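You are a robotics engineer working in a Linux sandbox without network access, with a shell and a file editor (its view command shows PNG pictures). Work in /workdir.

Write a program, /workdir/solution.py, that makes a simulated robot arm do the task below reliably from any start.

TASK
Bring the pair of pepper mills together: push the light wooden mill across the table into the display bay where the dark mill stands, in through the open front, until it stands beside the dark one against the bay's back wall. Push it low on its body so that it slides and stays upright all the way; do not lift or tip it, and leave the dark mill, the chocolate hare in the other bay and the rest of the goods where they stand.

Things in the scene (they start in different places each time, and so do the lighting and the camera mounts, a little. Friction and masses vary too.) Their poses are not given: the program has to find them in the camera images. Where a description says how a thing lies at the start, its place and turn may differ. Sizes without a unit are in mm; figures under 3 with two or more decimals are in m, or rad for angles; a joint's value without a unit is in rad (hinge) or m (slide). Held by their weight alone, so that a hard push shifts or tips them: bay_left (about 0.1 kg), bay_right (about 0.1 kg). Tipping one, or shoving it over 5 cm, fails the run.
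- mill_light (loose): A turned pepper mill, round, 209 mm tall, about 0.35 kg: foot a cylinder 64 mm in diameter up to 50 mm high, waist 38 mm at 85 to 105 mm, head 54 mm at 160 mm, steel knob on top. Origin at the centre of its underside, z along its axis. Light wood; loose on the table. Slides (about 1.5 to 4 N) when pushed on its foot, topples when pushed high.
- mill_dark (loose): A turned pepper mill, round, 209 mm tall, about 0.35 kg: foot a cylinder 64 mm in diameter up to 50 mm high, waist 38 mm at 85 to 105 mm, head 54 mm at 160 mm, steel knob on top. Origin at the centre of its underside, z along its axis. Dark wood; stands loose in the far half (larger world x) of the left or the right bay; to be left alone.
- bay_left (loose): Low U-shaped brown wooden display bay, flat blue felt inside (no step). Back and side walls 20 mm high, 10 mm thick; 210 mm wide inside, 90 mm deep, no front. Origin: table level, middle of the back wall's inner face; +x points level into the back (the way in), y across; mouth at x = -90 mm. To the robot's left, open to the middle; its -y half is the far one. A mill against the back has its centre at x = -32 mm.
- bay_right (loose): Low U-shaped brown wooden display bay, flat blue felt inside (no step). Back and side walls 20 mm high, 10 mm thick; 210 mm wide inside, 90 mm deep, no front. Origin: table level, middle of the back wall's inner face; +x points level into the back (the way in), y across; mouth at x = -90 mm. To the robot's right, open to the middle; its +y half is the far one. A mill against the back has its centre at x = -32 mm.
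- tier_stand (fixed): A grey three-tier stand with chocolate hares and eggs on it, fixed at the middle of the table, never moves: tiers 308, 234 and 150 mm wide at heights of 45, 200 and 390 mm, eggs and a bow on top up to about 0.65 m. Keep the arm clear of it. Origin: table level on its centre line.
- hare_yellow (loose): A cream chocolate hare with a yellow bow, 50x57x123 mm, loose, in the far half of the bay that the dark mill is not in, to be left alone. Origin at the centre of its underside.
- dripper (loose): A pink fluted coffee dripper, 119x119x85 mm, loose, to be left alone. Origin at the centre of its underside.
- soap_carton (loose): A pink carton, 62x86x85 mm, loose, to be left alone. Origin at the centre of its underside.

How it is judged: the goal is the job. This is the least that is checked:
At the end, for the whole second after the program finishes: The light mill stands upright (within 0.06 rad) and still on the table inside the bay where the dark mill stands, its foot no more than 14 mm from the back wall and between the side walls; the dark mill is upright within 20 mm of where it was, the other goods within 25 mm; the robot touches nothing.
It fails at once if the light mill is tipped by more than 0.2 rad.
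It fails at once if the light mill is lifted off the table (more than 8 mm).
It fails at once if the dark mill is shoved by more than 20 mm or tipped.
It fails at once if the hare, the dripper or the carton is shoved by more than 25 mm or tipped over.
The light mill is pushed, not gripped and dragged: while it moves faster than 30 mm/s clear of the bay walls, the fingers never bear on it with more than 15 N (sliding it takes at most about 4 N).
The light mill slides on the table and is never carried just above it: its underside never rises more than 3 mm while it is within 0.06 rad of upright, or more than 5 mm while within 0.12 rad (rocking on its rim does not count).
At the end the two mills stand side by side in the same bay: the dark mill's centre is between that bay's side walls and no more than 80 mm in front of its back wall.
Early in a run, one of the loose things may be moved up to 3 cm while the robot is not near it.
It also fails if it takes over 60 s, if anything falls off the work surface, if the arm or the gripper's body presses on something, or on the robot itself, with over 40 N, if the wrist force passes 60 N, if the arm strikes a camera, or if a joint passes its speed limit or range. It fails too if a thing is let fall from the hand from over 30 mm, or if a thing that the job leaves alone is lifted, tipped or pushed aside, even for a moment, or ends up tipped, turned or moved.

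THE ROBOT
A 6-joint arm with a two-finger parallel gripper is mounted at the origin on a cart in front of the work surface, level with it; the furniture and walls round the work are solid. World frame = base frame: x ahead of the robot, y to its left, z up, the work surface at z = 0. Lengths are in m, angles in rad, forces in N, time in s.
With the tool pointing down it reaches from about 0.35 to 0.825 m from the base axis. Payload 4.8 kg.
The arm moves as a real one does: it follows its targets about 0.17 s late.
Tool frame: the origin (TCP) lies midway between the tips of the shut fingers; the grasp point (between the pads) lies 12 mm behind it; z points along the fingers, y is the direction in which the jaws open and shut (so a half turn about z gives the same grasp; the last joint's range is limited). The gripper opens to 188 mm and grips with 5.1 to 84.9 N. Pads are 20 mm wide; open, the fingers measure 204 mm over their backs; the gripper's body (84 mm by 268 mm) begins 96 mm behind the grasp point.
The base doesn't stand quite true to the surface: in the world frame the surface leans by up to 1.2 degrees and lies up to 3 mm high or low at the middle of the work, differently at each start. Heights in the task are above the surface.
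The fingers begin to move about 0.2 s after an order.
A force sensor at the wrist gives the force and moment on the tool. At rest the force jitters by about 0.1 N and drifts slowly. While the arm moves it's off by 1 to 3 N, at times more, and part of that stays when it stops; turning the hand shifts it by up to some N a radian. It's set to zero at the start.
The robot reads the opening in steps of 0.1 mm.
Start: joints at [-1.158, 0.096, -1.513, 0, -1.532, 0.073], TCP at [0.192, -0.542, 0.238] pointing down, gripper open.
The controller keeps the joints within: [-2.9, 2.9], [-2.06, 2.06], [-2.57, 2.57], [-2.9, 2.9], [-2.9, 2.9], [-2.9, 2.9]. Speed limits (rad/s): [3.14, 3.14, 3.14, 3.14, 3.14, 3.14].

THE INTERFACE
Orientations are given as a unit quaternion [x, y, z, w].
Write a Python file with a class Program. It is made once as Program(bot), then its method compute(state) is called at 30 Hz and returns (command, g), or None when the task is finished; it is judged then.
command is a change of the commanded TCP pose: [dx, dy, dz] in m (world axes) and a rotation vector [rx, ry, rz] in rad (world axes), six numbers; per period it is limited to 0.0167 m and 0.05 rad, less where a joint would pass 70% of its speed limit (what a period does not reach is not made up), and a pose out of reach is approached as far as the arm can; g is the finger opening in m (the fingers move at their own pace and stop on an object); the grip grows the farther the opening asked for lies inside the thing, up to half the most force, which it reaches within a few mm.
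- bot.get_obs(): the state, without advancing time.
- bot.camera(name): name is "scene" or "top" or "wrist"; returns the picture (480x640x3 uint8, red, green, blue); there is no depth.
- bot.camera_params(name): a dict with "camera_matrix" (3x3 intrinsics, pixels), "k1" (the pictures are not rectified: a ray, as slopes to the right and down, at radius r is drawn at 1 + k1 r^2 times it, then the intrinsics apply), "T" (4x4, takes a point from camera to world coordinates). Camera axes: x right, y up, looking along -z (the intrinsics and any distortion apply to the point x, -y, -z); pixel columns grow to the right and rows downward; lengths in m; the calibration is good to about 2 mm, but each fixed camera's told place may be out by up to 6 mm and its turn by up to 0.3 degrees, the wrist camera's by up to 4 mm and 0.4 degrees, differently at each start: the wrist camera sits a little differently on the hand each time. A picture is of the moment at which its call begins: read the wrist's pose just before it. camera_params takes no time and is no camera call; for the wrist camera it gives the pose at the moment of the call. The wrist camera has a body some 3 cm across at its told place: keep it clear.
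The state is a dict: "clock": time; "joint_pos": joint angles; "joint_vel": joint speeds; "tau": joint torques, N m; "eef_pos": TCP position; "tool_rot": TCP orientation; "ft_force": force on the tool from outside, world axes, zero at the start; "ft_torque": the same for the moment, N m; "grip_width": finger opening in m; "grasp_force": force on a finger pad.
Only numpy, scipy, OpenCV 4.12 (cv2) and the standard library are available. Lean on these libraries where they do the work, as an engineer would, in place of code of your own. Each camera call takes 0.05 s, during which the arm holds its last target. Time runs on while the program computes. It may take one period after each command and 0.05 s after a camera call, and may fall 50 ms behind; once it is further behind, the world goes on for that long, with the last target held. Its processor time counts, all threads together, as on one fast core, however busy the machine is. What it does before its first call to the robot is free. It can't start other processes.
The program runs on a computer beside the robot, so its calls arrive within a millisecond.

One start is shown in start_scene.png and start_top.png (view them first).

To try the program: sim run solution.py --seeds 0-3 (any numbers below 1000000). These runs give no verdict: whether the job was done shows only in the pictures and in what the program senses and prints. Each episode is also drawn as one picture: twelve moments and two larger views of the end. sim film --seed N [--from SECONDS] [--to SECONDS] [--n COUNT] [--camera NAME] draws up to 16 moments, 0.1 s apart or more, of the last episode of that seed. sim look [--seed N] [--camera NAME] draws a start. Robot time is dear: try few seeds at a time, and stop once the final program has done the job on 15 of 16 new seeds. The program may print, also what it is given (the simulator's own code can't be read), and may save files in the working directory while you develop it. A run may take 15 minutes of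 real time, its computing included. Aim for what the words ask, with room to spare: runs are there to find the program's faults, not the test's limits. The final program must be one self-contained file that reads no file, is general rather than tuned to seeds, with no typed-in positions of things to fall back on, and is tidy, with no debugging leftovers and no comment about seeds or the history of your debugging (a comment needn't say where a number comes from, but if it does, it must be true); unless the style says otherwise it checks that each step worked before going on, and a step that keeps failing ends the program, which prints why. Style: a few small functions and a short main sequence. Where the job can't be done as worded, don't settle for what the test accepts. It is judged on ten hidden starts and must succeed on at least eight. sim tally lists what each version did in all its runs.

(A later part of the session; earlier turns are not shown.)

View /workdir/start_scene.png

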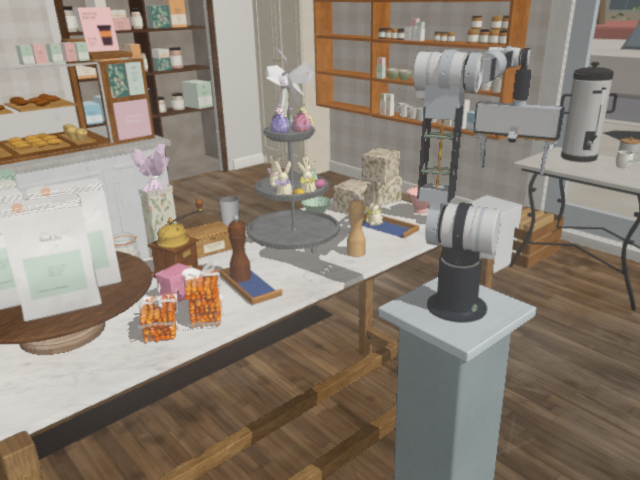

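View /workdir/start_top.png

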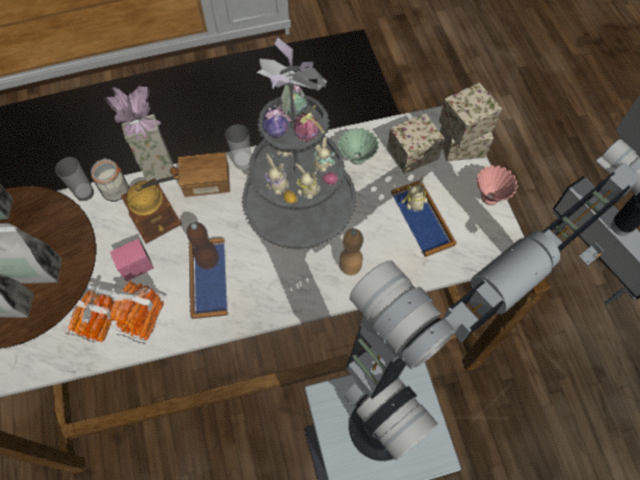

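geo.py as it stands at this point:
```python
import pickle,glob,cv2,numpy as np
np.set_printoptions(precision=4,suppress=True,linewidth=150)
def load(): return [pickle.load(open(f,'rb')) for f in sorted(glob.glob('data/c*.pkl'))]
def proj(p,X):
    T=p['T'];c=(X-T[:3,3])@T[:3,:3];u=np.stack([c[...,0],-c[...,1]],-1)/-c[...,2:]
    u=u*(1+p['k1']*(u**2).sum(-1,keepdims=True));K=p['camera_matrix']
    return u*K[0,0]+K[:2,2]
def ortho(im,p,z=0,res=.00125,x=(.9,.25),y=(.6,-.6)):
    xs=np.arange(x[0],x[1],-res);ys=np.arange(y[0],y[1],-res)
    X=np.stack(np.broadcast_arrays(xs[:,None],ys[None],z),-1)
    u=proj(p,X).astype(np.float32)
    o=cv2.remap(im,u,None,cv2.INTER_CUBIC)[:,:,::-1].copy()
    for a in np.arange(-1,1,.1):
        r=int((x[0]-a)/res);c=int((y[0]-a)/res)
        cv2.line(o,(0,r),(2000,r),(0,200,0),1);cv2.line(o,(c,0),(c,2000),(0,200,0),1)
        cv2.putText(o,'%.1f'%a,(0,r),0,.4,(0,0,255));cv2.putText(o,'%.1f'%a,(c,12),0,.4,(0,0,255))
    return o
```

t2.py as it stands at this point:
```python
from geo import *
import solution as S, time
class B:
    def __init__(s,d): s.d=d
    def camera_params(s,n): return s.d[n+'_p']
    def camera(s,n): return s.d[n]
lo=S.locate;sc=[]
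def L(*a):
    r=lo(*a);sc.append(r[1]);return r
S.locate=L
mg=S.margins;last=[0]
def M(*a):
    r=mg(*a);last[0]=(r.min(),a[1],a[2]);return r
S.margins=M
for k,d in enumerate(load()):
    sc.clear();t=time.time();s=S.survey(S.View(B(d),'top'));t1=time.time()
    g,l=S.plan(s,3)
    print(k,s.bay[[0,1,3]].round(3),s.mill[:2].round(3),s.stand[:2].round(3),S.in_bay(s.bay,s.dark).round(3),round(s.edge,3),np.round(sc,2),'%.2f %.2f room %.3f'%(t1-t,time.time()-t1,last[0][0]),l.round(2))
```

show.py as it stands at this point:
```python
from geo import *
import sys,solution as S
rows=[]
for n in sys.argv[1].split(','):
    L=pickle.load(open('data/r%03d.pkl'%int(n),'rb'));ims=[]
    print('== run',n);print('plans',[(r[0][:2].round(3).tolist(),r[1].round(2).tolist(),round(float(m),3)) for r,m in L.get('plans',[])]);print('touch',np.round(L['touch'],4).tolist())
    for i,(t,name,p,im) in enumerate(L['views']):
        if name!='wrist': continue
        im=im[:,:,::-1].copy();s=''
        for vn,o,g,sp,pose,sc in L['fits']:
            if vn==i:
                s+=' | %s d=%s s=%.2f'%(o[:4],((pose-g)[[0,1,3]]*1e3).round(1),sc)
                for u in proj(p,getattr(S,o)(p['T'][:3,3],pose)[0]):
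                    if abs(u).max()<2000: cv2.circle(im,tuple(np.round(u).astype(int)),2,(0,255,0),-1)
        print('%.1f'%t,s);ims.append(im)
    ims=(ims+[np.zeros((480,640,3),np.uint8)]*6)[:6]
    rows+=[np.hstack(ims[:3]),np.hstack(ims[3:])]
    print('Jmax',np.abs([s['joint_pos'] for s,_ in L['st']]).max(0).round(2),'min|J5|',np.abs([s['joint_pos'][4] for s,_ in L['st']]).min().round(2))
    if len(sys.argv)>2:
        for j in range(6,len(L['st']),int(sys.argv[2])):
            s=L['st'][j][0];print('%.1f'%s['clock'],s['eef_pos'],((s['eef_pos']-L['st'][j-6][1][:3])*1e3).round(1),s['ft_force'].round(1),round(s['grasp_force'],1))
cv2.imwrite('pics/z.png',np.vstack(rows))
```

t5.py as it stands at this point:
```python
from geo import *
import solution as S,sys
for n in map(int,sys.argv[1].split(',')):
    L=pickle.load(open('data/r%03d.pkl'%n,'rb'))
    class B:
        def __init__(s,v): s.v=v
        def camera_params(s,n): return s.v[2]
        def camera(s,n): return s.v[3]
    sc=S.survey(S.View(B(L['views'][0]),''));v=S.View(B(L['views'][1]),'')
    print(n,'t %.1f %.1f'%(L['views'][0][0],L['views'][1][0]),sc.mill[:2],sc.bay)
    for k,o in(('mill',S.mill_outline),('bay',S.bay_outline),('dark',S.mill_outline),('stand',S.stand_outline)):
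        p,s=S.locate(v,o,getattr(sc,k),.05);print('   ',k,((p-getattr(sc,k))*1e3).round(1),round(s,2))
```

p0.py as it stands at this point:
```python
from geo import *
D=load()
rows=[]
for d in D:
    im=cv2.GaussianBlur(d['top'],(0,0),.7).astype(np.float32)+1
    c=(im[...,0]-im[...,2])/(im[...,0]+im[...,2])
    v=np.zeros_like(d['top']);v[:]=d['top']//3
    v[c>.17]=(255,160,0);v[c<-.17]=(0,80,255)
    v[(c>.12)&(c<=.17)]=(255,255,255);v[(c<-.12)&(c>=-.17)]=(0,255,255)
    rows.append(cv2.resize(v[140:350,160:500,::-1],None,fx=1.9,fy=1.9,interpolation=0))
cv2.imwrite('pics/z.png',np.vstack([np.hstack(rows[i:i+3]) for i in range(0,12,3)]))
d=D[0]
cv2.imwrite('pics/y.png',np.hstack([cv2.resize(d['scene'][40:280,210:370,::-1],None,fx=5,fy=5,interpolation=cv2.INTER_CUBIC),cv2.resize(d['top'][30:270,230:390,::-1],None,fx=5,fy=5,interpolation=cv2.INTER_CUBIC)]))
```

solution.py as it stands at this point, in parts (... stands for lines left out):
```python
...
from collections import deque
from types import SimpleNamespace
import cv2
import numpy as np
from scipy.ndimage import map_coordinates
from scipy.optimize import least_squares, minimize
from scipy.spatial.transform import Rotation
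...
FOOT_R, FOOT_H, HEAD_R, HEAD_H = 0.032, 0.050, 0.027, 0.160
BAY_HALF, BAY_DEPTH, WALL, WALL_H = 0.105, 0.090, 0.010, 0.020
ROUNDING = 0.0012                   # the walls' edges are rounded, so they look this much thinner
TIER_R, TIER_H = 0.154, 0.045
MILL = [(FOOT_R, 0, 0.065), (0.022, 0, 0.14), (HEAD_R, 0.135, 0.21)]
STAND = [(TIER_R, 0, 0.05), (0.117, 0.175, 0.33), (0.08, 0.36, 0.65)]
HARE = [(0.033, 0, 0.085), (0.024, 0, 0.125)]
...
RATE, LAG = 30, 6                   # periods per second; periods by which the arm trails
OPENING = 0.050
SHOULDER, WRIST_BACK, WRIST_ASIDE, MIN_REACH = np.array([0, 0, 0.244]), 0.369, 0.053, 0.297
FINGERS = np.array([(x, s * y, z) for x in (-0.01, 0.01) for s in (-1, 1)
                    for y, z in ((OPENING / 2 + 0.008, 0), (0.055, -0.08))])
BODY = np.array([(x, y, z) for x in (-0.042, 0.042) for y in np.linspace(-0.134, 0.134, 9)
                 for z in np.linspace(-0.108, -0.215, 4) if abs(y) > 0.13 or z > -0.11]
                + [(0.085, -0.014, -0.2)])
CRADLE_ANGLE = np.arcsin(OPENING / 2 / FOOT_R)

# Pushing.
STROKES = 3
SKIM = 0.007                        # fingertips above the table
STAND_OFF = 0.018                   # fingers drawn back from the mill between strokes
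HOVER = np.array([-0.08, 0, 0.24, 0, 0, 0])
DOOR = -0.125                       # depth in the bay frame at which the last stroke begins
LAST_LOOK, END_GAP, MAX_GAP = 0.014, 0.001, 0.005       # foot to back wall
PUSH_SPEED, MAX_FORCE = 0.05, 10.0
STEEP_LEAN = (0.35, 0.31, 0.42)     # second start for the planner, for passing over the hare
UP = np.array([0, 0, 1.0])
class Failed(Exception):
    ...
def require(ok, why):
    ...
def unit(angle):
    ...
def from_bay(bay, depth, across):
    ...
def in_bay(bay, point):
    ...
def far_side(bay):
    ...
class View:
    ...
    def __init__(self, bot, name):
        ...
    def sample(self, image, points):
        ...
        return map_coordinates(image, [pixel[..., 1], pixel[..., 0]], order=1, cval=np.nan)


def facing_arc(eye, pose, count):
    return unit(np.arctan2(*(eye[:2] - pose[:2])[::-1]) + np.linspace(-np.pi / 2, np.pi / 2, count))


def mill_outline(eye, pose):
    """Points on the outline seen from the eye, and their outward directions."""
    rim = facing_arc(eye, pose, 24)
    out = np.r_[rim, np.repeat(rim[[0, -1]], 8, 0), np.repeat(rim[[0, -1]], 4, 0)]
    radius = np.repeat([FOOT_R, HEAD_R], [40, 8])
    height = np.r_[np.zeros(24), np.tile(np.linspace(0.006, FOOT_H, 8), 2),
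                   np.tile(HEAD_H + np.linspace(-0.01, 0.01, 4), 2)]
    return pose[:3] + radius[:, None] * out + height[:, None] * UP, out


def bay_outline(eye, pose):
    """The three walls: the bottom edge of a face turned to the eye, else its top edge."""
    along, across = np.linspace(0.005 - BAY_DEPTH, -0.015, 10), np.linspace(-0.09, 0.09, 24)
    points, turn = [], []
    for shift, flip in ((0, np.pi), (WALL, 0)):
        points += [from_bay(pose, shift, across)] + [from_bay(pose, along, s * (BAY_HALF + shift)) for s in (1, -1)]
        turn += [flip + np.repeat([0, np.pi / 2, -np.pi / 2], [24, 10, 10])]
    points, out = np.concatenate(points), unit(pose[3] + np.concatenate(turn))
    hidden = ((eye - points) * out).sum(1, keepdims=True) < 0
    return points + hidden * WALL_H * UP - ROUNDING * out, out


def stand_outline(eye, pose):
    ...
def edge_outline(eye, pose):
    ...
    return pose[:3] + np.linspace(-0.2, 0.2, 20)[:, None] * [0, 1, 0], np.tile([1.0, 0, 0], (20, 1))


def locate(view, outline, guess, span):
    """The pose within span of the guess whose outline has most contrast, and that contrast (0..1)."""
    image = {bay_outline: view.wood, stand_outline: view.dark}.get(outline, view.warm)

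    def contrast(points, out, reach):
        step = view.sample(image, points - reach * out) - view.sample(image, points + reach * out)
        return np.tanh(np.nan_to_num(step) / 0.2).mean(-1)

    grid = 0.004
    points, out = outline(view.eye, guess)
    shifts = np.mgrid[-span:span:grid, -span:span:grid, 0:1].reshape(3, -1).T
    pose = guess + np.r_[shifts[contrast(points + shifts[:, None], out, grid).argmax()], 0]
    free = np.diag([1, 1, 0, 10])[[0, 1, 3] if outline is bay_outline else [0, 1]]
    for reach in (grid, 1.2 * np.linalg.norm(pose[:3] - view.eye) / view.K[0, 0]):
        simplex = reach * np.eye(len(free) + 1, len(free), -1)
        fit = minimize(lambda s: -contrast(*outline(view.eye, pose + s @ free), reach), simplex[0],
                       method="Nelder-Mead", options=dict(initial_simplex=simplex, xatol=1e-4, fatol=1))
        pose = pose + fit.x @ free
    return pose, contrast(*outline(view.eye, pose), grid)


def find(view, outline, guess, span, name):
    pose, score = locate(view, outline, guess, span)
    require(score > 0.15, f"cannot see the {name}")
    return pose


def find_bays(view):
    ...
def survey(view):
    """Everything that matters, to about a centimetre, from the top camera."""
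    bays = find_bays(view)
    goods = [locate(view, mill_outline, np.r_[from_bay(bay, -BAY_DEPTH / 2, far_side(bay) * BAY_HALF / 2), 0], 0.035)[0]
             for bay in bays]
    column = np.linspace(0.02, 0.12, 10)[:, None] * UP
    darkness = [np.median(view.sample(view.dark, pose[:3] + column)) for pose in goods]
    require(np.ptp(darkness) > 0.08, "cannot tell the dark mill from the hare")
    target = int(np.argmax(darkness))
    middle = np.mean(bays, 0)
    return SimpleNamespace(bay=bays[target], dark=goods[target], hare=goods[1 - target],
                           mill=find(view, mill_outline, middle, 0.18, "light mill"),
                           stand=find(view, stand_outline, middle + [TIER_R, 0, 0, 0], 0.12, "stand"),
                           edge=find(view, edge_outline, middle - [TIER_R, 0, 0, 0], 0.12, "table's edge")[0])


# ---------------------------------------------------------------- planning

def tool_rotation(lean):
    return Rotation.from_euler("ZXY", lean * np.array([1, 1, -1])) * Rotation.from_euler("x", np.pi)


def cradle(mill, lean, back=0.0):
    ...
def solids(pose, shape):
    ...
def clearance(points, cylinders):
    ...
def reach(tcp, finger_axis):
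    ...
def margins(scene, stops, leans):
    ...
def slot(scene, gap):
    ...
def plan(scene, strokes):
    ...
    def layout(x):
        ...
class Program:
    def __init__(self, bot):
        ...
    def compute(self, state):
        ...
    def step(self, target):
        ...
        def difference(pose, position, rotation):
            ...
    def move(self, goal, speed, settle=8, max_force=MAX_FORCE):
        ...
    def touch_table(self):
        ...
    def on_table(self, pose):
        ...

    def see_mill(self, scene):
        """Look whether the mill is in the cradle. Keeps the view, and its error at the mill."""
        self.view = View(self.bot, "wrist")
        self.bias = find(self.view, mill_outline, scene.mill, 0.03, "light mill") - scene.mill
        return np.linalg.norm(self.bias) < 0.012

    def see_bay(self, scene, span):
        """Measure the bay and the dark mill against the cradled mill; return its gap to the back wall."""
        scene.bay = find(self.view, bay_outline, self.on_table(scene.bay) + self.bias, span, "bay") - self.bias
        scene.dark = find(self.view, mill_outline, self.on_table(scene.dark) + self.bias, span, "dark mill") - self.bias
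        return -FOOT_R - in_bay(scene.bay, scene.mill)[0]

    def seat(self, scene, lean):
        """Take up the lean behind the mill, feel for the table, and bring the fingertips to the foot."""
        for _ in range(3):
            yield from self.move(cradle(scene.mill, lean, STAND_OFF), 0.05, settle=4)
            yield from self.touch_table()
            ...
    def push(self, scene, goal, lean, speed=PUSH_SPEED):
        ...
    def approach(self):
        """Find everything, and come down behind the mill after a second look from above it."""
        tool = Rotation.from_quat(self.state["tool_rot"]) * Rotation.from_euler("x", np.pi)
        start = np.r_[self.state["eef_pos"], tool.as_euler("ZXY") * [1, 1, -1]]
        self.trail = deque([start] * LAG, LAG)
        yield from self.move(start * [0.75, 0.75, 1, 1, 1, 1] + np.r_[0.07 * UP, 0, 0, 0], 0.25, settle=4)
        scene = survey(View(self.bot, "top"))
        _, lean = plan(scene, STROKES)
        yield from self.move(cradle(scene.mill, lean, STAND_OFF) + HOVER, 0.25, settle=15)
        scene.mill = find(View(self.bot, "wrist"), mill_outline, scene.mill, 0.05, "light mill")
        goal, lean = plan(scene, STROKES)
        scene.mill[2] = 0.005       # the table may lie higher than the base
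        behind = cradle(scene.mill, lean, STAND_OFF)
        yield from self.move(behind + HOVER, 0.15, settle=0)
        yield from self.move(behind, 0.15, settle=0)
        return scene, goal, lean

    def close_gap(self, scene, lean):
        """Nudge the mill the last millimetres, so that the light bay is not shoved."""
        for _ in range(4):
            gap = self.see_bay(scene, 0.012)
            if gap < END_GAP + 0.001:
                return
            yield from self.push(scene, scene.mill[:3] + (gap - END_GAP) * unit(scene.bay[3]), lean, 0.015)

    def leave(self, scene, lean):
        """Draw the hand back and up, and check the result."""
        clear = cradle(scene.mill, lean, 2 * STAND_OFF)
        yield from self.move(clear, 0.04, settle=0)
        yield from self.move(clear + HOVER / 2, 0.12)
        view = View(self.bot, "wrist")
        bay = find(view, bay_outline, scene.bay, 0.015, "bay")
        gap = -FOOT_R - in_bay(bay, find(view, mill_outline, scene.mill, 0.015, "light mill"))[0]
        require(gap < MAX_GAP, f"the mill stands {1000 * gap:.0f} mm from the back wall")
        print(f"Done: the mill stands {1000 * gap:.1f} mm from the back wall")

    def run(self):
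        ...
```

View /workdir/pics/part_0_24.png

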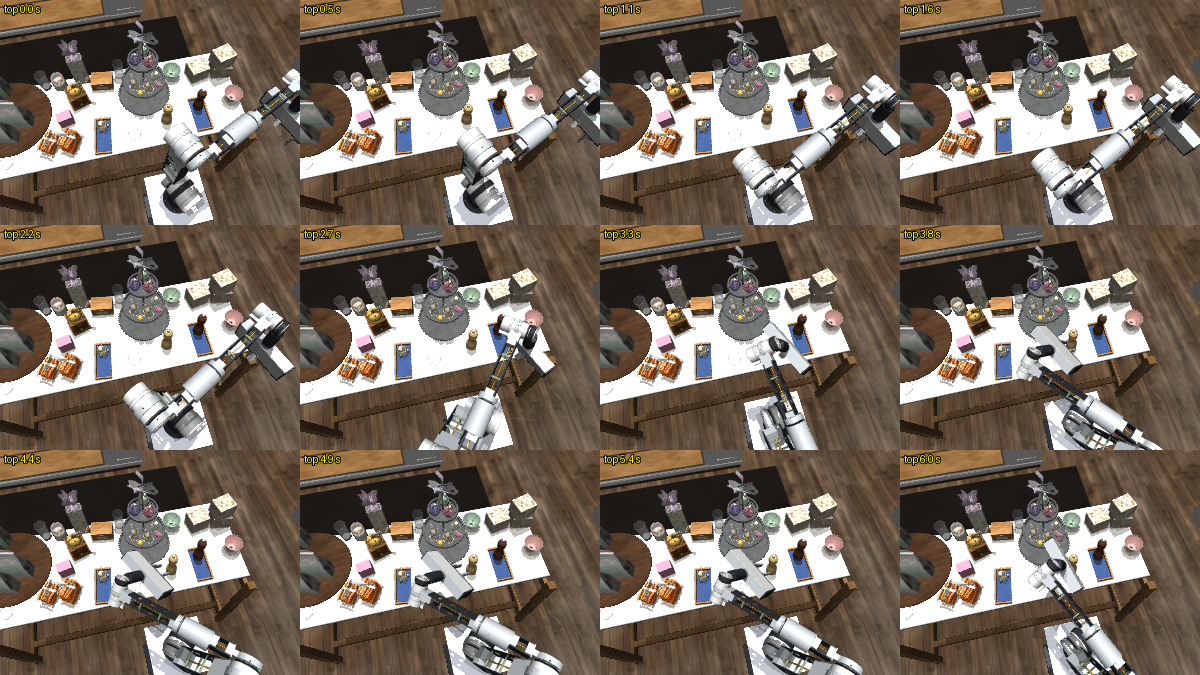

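```bash
cd /workdir; python3 - <<'E'
s=open('solution.py').read()
def rep(a,b):
    global s
    assert s.count(a)==1,a
    s=s.replace(a,b)
a=s.index("    def contrast(");b=s.index("def find(")
s=s[:a]+'''    def contrast(points, out, widths):
        probe = np.multiply.outer(widths, out)
        step = view.sample(image, points - probe) - view.sample(image, points + probe)
        return np.tanh(np.nan_to_num(step) / 0.2).mean((-2, -1))

    grid = 0.004
    points, out = outline(view.eye, guess)
    shifts = np.mgrid[-span:span:grid, -span:span:grid, 0:1].reshape(3, -1).T
    pose = guess + np.r_[shifts[contrast(points + shifts[:, None, None], out, [grid]).argmax()], 0]
    free = np.diag([1, 1, 0, 10])[[0, 1, 3] if outline is bay_outline else [0, 1]]
    widths = np.geomspace(grid, np.linalg.norm(pose[:3] - view.eye) / view.K[0, 0], 5)
    simplex = grid * np.eye(len(free) + 1, len(free), -1)
    for _ in range(2):
        fit = minimize(lambda s: -contrast(*outline(view.eye, pose + s @ free), widths), simplex[0],
                       method="Nelder-Mead", options=dict(initial_simplex=simplex, xatol=1e-4, fatol=1))
        pose = pose + fit.x @ free
    return pose, contrast(*outline(view.eye, pose), [grid])


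'''+s[b:]
open('solution.py','w').write(s)
E
cat > t6.py <<'E'
from geo import *
import solution as S,sys
class B:
    def __init__(s,v): s.v=v
    def camera_params(s,n): return s.v[2]
    def camera(s,n): return s.v[3]
T=[]
for n in map(int,sys.argv[1].split(',')):
    L=pickle.load(open('data/r%03d.pkl'%n,'rb'));print('run',n)
    for i,vw in enumerate(L['views']):
        if i<2: continue
        v=S.View(B(vw),'');im=vw[3][:,:,::-1].copy();s='';F=[f for f in L['fits'] if f[0]==i];got={}
        for vn,o,g,sp,pose,sc in F:
            p,c=S.locate(v,getattr(S,o),g,sp);s+=' | %s %s (%s) %.2f'%(o[:3],((p-g)[:2]*1e3).round(1),((pose-g)[:2]*1e3).round(1),c);got.setdefault(o,p)
            for u in proj(vw[2],getattr(S,o)(v.eye,p)[0]):
                if abs(u).max()<2000: cv2.circle(im,tuple(np.round(u).astype(int)),1,(0,255,0),-1)
        if 'bay_outline' in got: s+=' gap %.1f'%(1e3*(-.032-S.in_bay(got['bay_outline'],got['mill_outline'])[0]))
        print(i,s)
        if n>0 and (i==3 or i>=len(L['views'])-2): T.append(im)
cv2.imwrite('pics/z.png',np.vstack([np.hstack(T[i:i+3]) for i in range(0,9,3)]))
E
python3 t6.py 0,1,2,3
```

View /workdir/pics/z.png

```text
run 0
2  | mil [-2.7  3.7] ([-2.8  3.7]) 0.77
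3  | mil [-2.6  3.8] ([-2.9  3.3]) 0.74 | bay [ 2.8 -2.8] ([ 3.4 -4.7]) 0.50 | mil [0.7 2.9] ([0.2 2.9]) 0.41 gap 98.0
4  | mil [-1.8  3.9] ([-1.5  4. ]) 0.86 | bay [-3.1  1.6] ([-3.2  3.3]) 0.57 | mil [-3.1 -0.3] ([-3.  -0.5]) 0.65 gap 11.8
5  | mil [-1.8  4. ] ([-1.4  4. ]) 0.79 | bay [-0.3 -1.5] ([ 1.2 -0.4]) 0.55 | mil [0.2 0.1] ([-0.   0.2]) 0.64 gap 2.6
6  | mil [-1.7  4. ] ([-1.3  4. ]) 0.79 | bay [-1.6 -1.1] ([ 0. -0.]) 0.53 | mil [0.1 0.1] ([-0.1  0.1]) 0.64 gap 1.0
7  | bay [-1.6  3.6] ([-1.6  4. ]) 0.51 | mil [-2.1  3.7] ([-1.9  3.5]) 0.87 gap 0.7
run 1
2  | mil [-2.1  3.7] ([0.  3.9]) 0.66
3  | mil [ 3.5 -1.2] ([ 5.1 -1. ]) 0.71
4  | mil [ 3.4 -3.3] ([ 6.1 -3.9]) 0.73
5  | mil [ 2.7 -3.4] ([ 7.3 -3.3]) 0.70 | bay [-14.7   1.3] ([-14.9   1.3]) 0.55 | mil [-41.5  -5.8] ([-42.5  -4. ]) 0.21 gap 94.7
6  | mil [ 3.2 -1.7] ([ 6.  -2.8]) 0.66
7  | mil [ 2.5 -1.7] ([ 2.6 -1.3]) 0.70 | bay [5.7 0.6] ([5.5 0.7]) 0.38 | mil [5.3 3.4] ([6.  3.4]) 0.13 gap 15.2
run 2
2  | mil [-0.2 -1.4] ([-0.2 -1.5]) 0.69
3  | mil [-1.2  0.8] ([-3.9  2.7]) 0.69
4  | mil [-0.9  1.3] ([-0.8  1.1]) 0.71
5  | mil [-1.2  1.3] ([-1.1  1.1]) 0.68 | bay [-3.1 15.2] ([-2.7 10. ]) 0.42 | mil [-0.5  8.9] ([-0.5  9. ]) 0.41 gap 80.3
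6  | mil [-1.5  0.6] ([-2.4  0.4]) 0.71
7  | mil [-2.2  1.5] ([-0.7  1.7]) 0.82 | bay [-0.9  0.3] ([-0.9  0.4]) 0.52 | mil [-2.2  0.6] ([-2.4 -0.4]) 0.69 gap 13.5
8  | mil [-2.2  1.5] ([-2.4  1.2]) 0.76 | bay [1.2 0.3] ([1.4 0.4]) 0.48 | mil [1.8 1.6] ([-1.7  3.5]) 0.68 gap 1.1
9  | bay [-2.2  2.4] ([-2.3  2.3]) 0.63 | mil [-1.5  2.4] ([-1.6  2.6]) 0.80 gap 0.9
run 3
2  | mil [ 2.3 -3.8] ([ 2.3 -4. ]) 0.75
3  | mil [ 2.8 -1.3] ([-1.9  1.6]) 0.76
4  | mil [ 3.2 -2.3] ([2.6 0.5]) 0.73
5  | mil [ 2.9 -1.4] ([2.1 1.8]) 0.71 | bay [  9.4 -19.4] ([ 13.  -19.7]) 0.49 | mil [  8.  -14.9] ([  8. -15.]) 0.33 gap 81.4
6  | mil [ 2.7 -3.7] ([ 2.7 -1.8]) 0.78
7  | mil [ 3.2 -1.8] ([ 3.2 -1.9]) 0.88 | bay [-5.8  4.4] ([-2.2  4.2]) 0.46 | mil [-2.2  4.3] ([-2.1  4.3]) 0.68 gap 10.4
8  | mil [ 3.6 -1.7] ([ 3.8 -1.9]) 0.80 | bay [-4.2  0.5] ([-4.2  0.6]) 0.47 | mil [-0.8  0.1] ([-0.8  0.1]) 0.70 gap 1.0
9  | bay [ 6.2 -2.2] ([ 8.1 -2.1]) 0.51 | mil [ 3.4 -2.7] ([ 3.5 -2.5]) 0.87 gap 0.0
```

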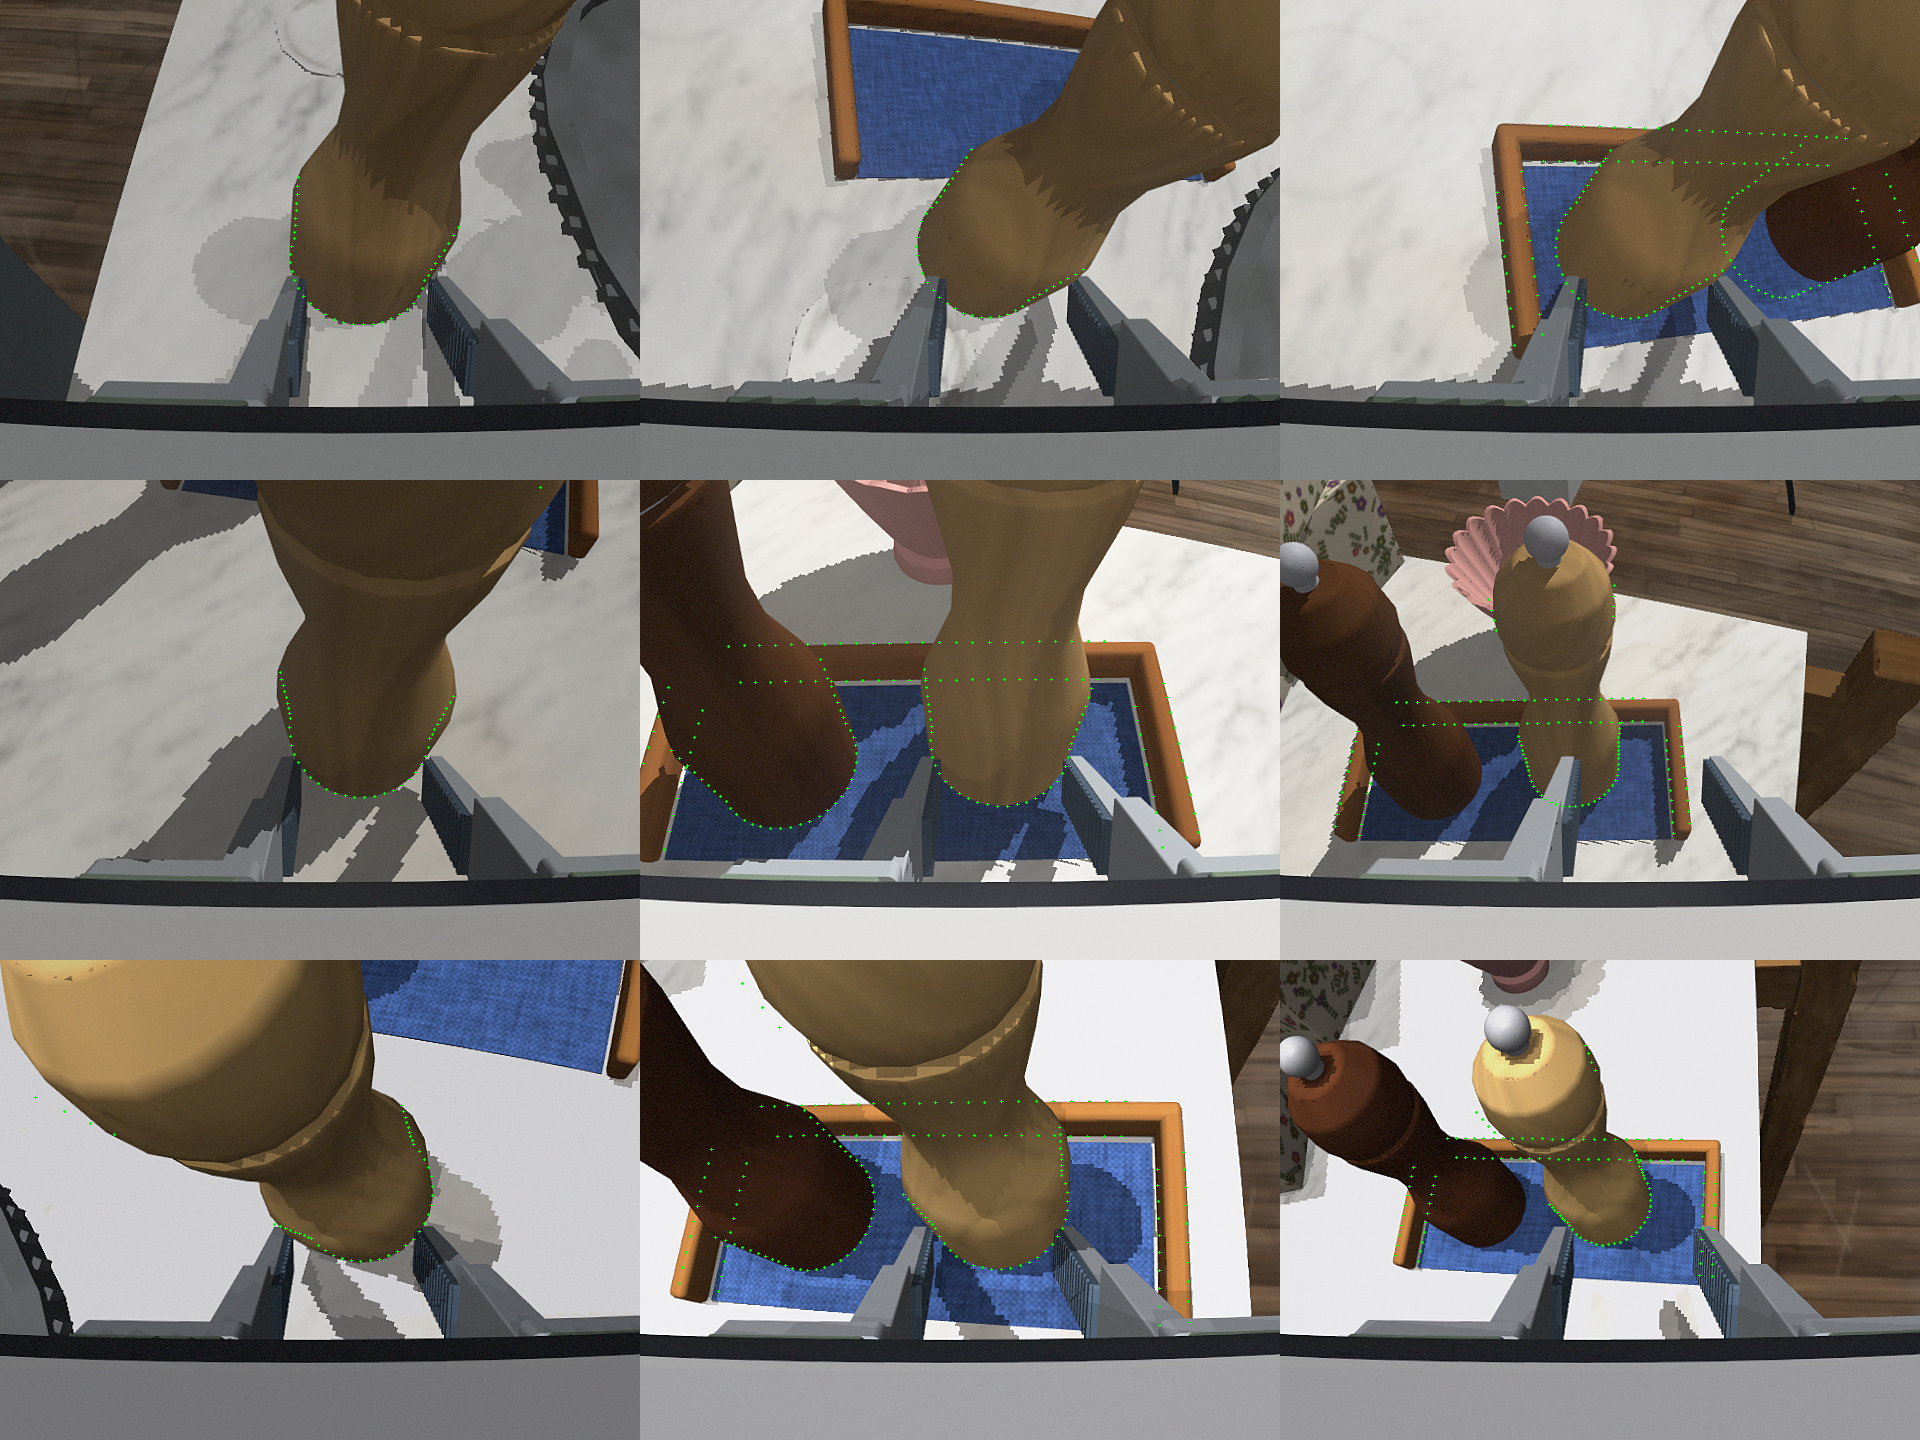

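```bash
cd /workdir; python3 - <<'E'
s=open('solution.py').read()
def rep(a,b):
    global s
    assert s.count(a)==1,a
    s=s.replace(a,b)
a=s.index("    along, across = np.linspace(0.005");b=s.index("    hidden = ")
s=s[:a]+'''    along, across = np.linspace(0.005 - BAY_DEPTH, -0.01, 10), np.linspace(-0.1, 0.1, 30)
    tip = BAY_HALF + WALL * np.linspace(0.3, 0.7, 3)
    faces = [(from_bay(pose, 0, across), np.pi), (from_bay(pose, WALL, across), 0)]
    for s in (1, -1):
        faces += [(from_bay(pose, along, s * BAY_HALF), -s * np.pi / 2),
                  (from_bay(pose, along, s * (BAY_HALF + WALL)), s * np.pi / 2),
                  (from_bay(pose, -BAY_DEPTH, s * tip), np.pi)]
    points = np.concatenate([edge for edge, _ in faces])
    out = unit(pose[3] + np.concatenate([np.full(len(edge), turn) for edge, turn in faces]))
'''+s[b:]
rep("# ---------------------------------------------------------------- planning",'''def update_bay(scene, view, bias, span, least):
    """Correct the bay and the dark mill, each only if it shows well; bias is the view's known error."""
    bay, score = locate(view, bay_outline, scene.bay + bias, span)
    if score < least:
        return False
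    scene.dark = np.r_[from_bay(bay - bias, *in_bay(scene.bay, scene.dark)), 0]
    scene.bay = bay - bias
    dark, score = locate(view, mill_outline, scene.dark + bias, span)
    if score > CLEAR_SIGHT:
        scene.dark = dark - bias
    return True


def wall_gap(bay, mill):
    return -FOOT_R - in_bay(bay, mill)[0]


# ---------------------------------------------------------------- planning''')
rep("require(score > 0.15,","require(score > SIGHT,")
rep("# Pushing.\n","# Seeing: least contrast of an outline that may be partly hidden, and of one that must be clear.\nSIGHT, CLEAR_SIGHT = 0.2, 0.45\n\n# Pushing.\n")
a=s.index("    def see_bay(");b=s.index("    def seat(")
s=s[:a]+'''    def see_bay(self, scene, span):
        """Measure the bay against the cradled mill, in the last view."""
        scene.bay = self.on_table(scene.bay)
        require(update_bay(scene, self.view, self.bias, span, SIGHT), "cannot see the bay")

'''+s[b:]
rep('''        _, lean = plan(scene, STROKES)
        yield from self.move(cradle(scene.mill, lean, STAND_OFF) + HOVER, 0.25, settle=15)
        scene.mill = find(View(self.bot, "wrist"), mill_outline, scene.mill, 0.05, "light mill")
''','''        lean = np.array([far_side(scene.bay) * (0.2 - np.pi / 2), 0, 0.68])
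        yield from self.move(cradle(scene.mill, lean, 0.06) + HOVER, 0.25, settle=15)
        view = View(self.bot, "wrist")
        scene.mill = find(view, mill_outline, scene.mill, 0.055, "light mill")
        update_bay(scene, view, 0, 0.05, CLEAR_SIGHT)
''')
rep('''            gap = self.see_bay(scene, 0.012)
''','''            self.see_bay(scene, 0.012)
            gap = wall_gap(scene.bay, scene.mill)
''')
rep('''gap = -FOOT_R - in_bay(bay, find(view, mill_outline, scene.mill, 0.015, "light mill"))[0]''','''gap = wall_gap(bay, find(view, mill_outline, scene.mill, 0.015, "light mill"))''')
open('solution.py','w').write(s)
E
export OMP_NUM_THREADS=1; python3 t6.py 0,1,2,3 | grep gap;  python3 t2.py | cut -c1-170 | awk 'NR%4==0'
cat solution.py wrap.txt > dev.py; sim run dev.py --seeds 13-13;sim run dev.py --seeds 17-17; sim run dev.py --seeds 22-22;  python3 show.py 4,5,6
```

View /workdir/pics/z.png

```text
3  | mil [-2.6  3.8] ([-2.9  3.3]) 0.74 | bay [ 2.7 -3.1] ([ 3.4 -4.7]) 0.48 | mil [0.7 2.9] ([0.2 2.9]) 0.41 gap 98.2
4  | mil [-1.8  3.9] ([-1.5  4. ]) 0.86 | bay [-3.2  1.5] ([-3.2  3.3]) 0.57 | mil [-3.1 -0.3] ([-3.  -0.5]) 0.65 gap 11.8
5  | mil [-1.8  4. ] ([-1.4  4. ]) 0.79 | bay [-0.1 -1.6] ([ 1.2 -0.4]) 0.53 | mil [0.2 0.1] ([-0.   0.2]) 0.64 gap 2.7
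6  | mil [-1.7  4. ] ([-1.3  4. ]) 0.79 | bay [-1.6 -1.3] ([ 0. -0.]) 0.50 | mil [0.1 0.1] ([-0.1  0.1]) 0.64 gap 1.1
7  | bay [-2.4  3. ] ([-1.6  4. ]) 0.49 | mil [-2.1  3.7] ([-1.9  3.5]) 0.87 gap 0.9
5  | mil [ 2.7 -3.4] ([ 7.3 -3.3]) 0.70 | bay [-15.    1.4] ([-14.9   1.3]) 0.56 | mil [-41.5  -5.8] ([-42.5  -4. ]) 0.21 gap 94.7
7  | mil [ 2.5 -1.7] ([ 2.6 -1.3]) 0.70 | bay [ 6.  -0.1] ([5.5 0.7]) 0.37 | mil [5.3 3.4] ([6.  3.4]) 0.13 gap 15.0
5  | mil [-1.2  1.3] ([-1.1  1.1]) 0.68 | bay [-2.3 11.3] ([-2.7 10. ]) 0.39 | mil [-0.5  8.9] ([-0.5  9. ]) 0.41 gap 84.1
7  | mil [-2.2  1.5] ([-0.7  1.7]) 0.82 | bay [-0.8  0.4] ([-0.9  0.4]) 0.52 | mil [-2.2  0.6] ([-2.4 -0.4]) 0.69 gap 13.5
8  | mil [-2.2  1.5] ([-2.4  1.2]) 0.76 | bay [1.7 0.6] ([1.4 0.4]) 0.45 | mil [1.8 1.6] ([-1.7  3.5]) 0.68 gap 1.2
9  | bay [-2.2  2.5] ([-2.3  2.3]) 0.59 | mil [-1.5  2.4] ([-1.6  2.6]) 0.80 gap 0.7
5  | mil [ 2.9 -1.4] ([2.1 1.8]) 0.71 | bay [ 11.2 -16.8] ([ 13.  -19.7]) 0.47 | mil [  8.  -14.9] ([  8. -15.]) 0.33 gap 79.6
7  | mil [ 3.2 -1.8] ([ 3.2 -1.9]) 0.88 | bay [-5.6  4.7] ([-2.2  4.2]) 0.42 | mil [-2.2  4.3] ([-2.1  4.3]) 0.68 gap 10.3
8  | mil [ 3.6 -1.7] ([ 3.8 -1.9]) 0.80 | bay [-3.8  0.7] ([-4.2  0.6]) 0.44 | mil [-0.8  0.1] ([-0.8  0.1]) 0.70 gap 0.9
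9  | bay [ 7.1 -2. ] ([ 8.1 -2.1]) 0.50 | mil [ 3.4 -2.7] ([ 3.5 -2.5]) 0.87 gap 0.1
3 [ 0.481 -0.409 -1.554] [0.436 0.057] [0.658 0.041] [-0.041  0.062] 0.312 [0.83 0.73 0.66 0.81 0.74 0.52 0.81] 0.50 0.97 room 0.021 [-1.05  0.    0.54]
7 [0.495 0.365 1.375] [0.46 0.02] [0.664 0.044] [-0.041 -0.063] 0.318 [0.81 0.83 0.52 0.87 0.81 0.54 0.8 ] 0.51 0.73 room 0.021 [ 1.36 -0.18  0.69]
11 [0.47  0.311 1.309] [0.425 0.073] [0.649 0.047] [-0.038 -0.059] 0.302 [0.82 0.81 0.48 0.83 0.77 0.49 0.69] 0.43 0.63 room 0.023 [ 1.33 -0.17  0.69]
15 [0.548 0.323 1.461] [ 0.467 -0.03 ] [0.666 0.046] [-0.04 -0.06] 0.321 [0.72 0.74 0.48 0.67 0.64 0.45 0.5 ] 0.57 0.81 room 0.020 [ 1.54 -0.11  0.73]
19 [0.491 0.35  1.321] [0.436 0.074] [0.662 0.054] [-0.043 -0.058] 0.316 [0.81 0.73 0.52 0.68 0.59 0.52 0.57] 0.51 0.85 room 0.025 [ 1.32 -0.17  0.68]
23 [0.484 0.395 1.334] [ 0.434 -0.033] [0.661 0.04 ] [-0.04  -0.061] 0.315 [0.82 0.8  0.63 0.87 0.78 0.58 0.8 ] 0.45 0.58 room 0.030 [ 1.51 -0.16  0.66]
27 [0.545 0.386 1.406] [ 0.444 -0.017] [0.664 0.045] [-0.044 -0.059] 0.318 [0.82 0.83 0.47 0.9  0.74 0.48 0.78] 0.48 0.65 room 0.026 [ 1.29 -0.16  0.67]
seed 13: ran (38.08 s, 1.62 s of it while the program computed)
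  peaks (forces smoothed over 0.04 s; joint_speed as a share of its limit): {'wrist_N': 4.52, 'joint_speed': 0.38}
  printed:
    Done: the mill stands 0.7 mm from the back wall
    log 4
seed 13 drawn, picture: /workdir/pics/film_45_13.png
1 run
seed 17: ran (41.12 s, 0.87 s of it while the program computed)
  peaks (forces smoothed over 0.04 s; joint_speed as a share of its limit): {'wrist_N': 5.21, 'joint_speed': 0.41}
  printed:
    Done: the mill stands 1.3 mm from the back wall
    log 5
seed 17 drawn, picture: /workdir/pics/film_46_17.png
1 run
seed 22: ran (37.43 s, 0.86 s of it while the program computed)
  peaks (forces smoothed over 0.04 s; joint_speed as a share of its limit): {'wrist_N': 6.16, 'joint_speed': 0.38}
  printed:
    Done: the mill stands 0.5 mm from the back wall
    log 6
seed 22 drawn, picture: /workdir/pics/film_47_22.png
1 run
== run 4
plans [([0.433, 0.011], [1.64, -0.09, 0.71], 0.021), ([0.474, 0.207], [1.03, -0.16, 0.67], 0.021), ([0.496, 0.297], [1.23, -0.33, 0.56], 0.022)]
touch [[0.4266, -0.11, -0.0001], [0.3795, -0.0203, 0.0006], [0.4292, 0.1637, 0.0008]]
5.0  | mill d=[-11.6 -25.1   0. ] s=0.61 | bay_ d=[-4.8  4.3  2.2] s=0.68 | mill d=[0.6 3.9 0. ] s=0.60
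12.8  | mill d=[-2.1  3.8  0. ] s=0.66
15.0  | mill d=[ 3.2 -1.1  0. ] s=0.70
20.0  | mill d=[ 3.7 -3.1  0. ] s=0.71
24.8  | mill d=[ 2.6 -3.1  0. ] s=0.71 | bay_ d=[-5.5 -2.9  4.2] s=0.57 | mill d=[-41.9 -19.7   0. ] s=0.23
29.5  | mill d=[ 3.4 -1.7  0. ] s=0.69
31.8  | mill d=[ 2.4 -3.2  0. ] s=0.70 | bay_ d=[1.7 1.1 0.9] s=0.48 | mill d=[ 2.3 -3.1  0. ] s=0.33
33.5  | mill d=[ 2.5 -3.4  0. ] s=0.63 | bay_ d=[ 0.2 -0.2 -8.3] s=0.39 | mill d=[ 2.  -2.6  0. ] s=0.40
36.7  | bay_ d=[ 2.5 -2.3  8.9] s=0.40 | mill d=[ 3.8 -2.4  0. ] s=0.72
Jmax [1.16 0.68 2.5  0.82 1.88 2.48] min|J5| 0.45
== run 5
plans [([0.433, 0.054], [1.21, -0.29, 0.57], 0.021), ([0.452, 0.22], [1.11, -0.17, 0.65], 0.027), ([0.483, 0.314], [1.25, -0.3, 0.57], 0.026)]
touch [[0.4038, -0.1674, -0.0037], [0.3816, 0.0202, -0.001], [0.4069, 0.177, 0.0017]]
4.6  | mill d=[  8.  -15.5   0. ] s=0.55 | bay_ d=[  0.3 -19.2   5.4] s=0.16
12.3  | mill d=[0.3 2.2 0. ] s=0.70
16.7  | mill d=[1.3 0.7 0. ] s=0.70
21.1  | mill d=[2.2 0.4 0. ] s=0.74
25.3  | mill d=[ 1.  -0.3  0. ] s=0.76 | bay_ d=[ 1.7  4.6 16.8] s=0.43 | mill d=[-16.2 -10.3   0. ] s=0.21
29.8  | mill d=[1.1 0.4 0. ] s=0.70
32.3  | mill d=[ 0.5 -0.8  0. ] s=0.66 | bay_ d=[ 0.  -2.2 -4.9] s=0.42 | mill d=[ 5.2 -1.7  0. ] s=0.45
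33.7  | mill d=[ 0.7 -0.8  0. ] s=0.59 | bay_ d=[-0.5  2.6 17.9] s=0.36 | mill d=[ 3.3 -5.2  0. ] s=0.63
34.6  | mill d=[ 1.1 -1.3  0. ] s=0.60 | bay_ d=[-0.6  3.2  3.4] s=0.34 | mill d=[-0.2 -2.9  0. ] s=0.69
35.6  | mill d=[ 0.8 -0.8  0. ] s=0.59 | bay_ d=[ 0.5  2.4 -7.2] s=0.32 | mill d=[ 0.  -2.6  0. ] s=0.70
36.5  | mill d=[ 0.8 -0.8  0. ] s=0.59
39.7  | bay_ d=[  3.1  -1.8 -43.4] s=0.49 | mill d=[ 1.8 -0.4  0. ] s=0.79
Jmax [1.15 0.66 2.52 0.79 1.89 2.45] min|J5| 0.47
== run 6
plans [([0.392, 0.12], [1.62, -0.33, 0.54], 0.023), ([0.412, 0.217], [1.35, -0.15, 0.64], 0.031), ([0.413, 0.315], [1.46, -0.18, 0.67], 0.03)]
touch [[0.4459, -0.0955, -0.0011], [0.3491, 0.0736, -0.0012], [0.3771, 0.1675, -0.0021]]
4.6  | mill d=[16.6 -1.9  0. ] s=0.65 | bay_ d=[-4.   1.2 18.6] s=0.81 | mill d=[-1.8  4.1  0. ] s=0.67
12.3  | mill d=[-0.6  1.3  0. ] s=0.70
16.6  | mill d=[ 2.2 -1.9  0. ] s=0.69
21.3  | mill d=[ 1.6 -1.3  0. ] s=0.79
24.0  | mill d=[ 1.3 -2.   0. ] s=0.74 | bay_ d=[ 0.8  2.8 -0.1] s=0.61 | mill d=[-0.2 -2.8  0. ] s=0.24
28.7  | mill d=[ 2.3 -0.4  0. ] s=0.74
31.1  | mill d=[ 1.5 -2.6  0. ] s=0.75 | bay_ d=[ 0.9  2.2 -4.7] s=0.51 | mill d=[-0.  -3.5  0. ] s=0.64
32.9  | mill d=[ 2.1 -2.5  0. ] s=0.64 | bay_ d=[-0.1 -0.3 -3.4] s=0.49 | mill d=[0.1 0.7 0. ] s=0.67
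36.1  | bay_ d=[ 2.5 -1.9 -0.7] s=0.57 | mill d=[ 2.7 -1.6  0. ] s=0.83
Jmax [1.16 0.64 2.45 0.86 1.84 2.6 ] min|J5| 0.78
```

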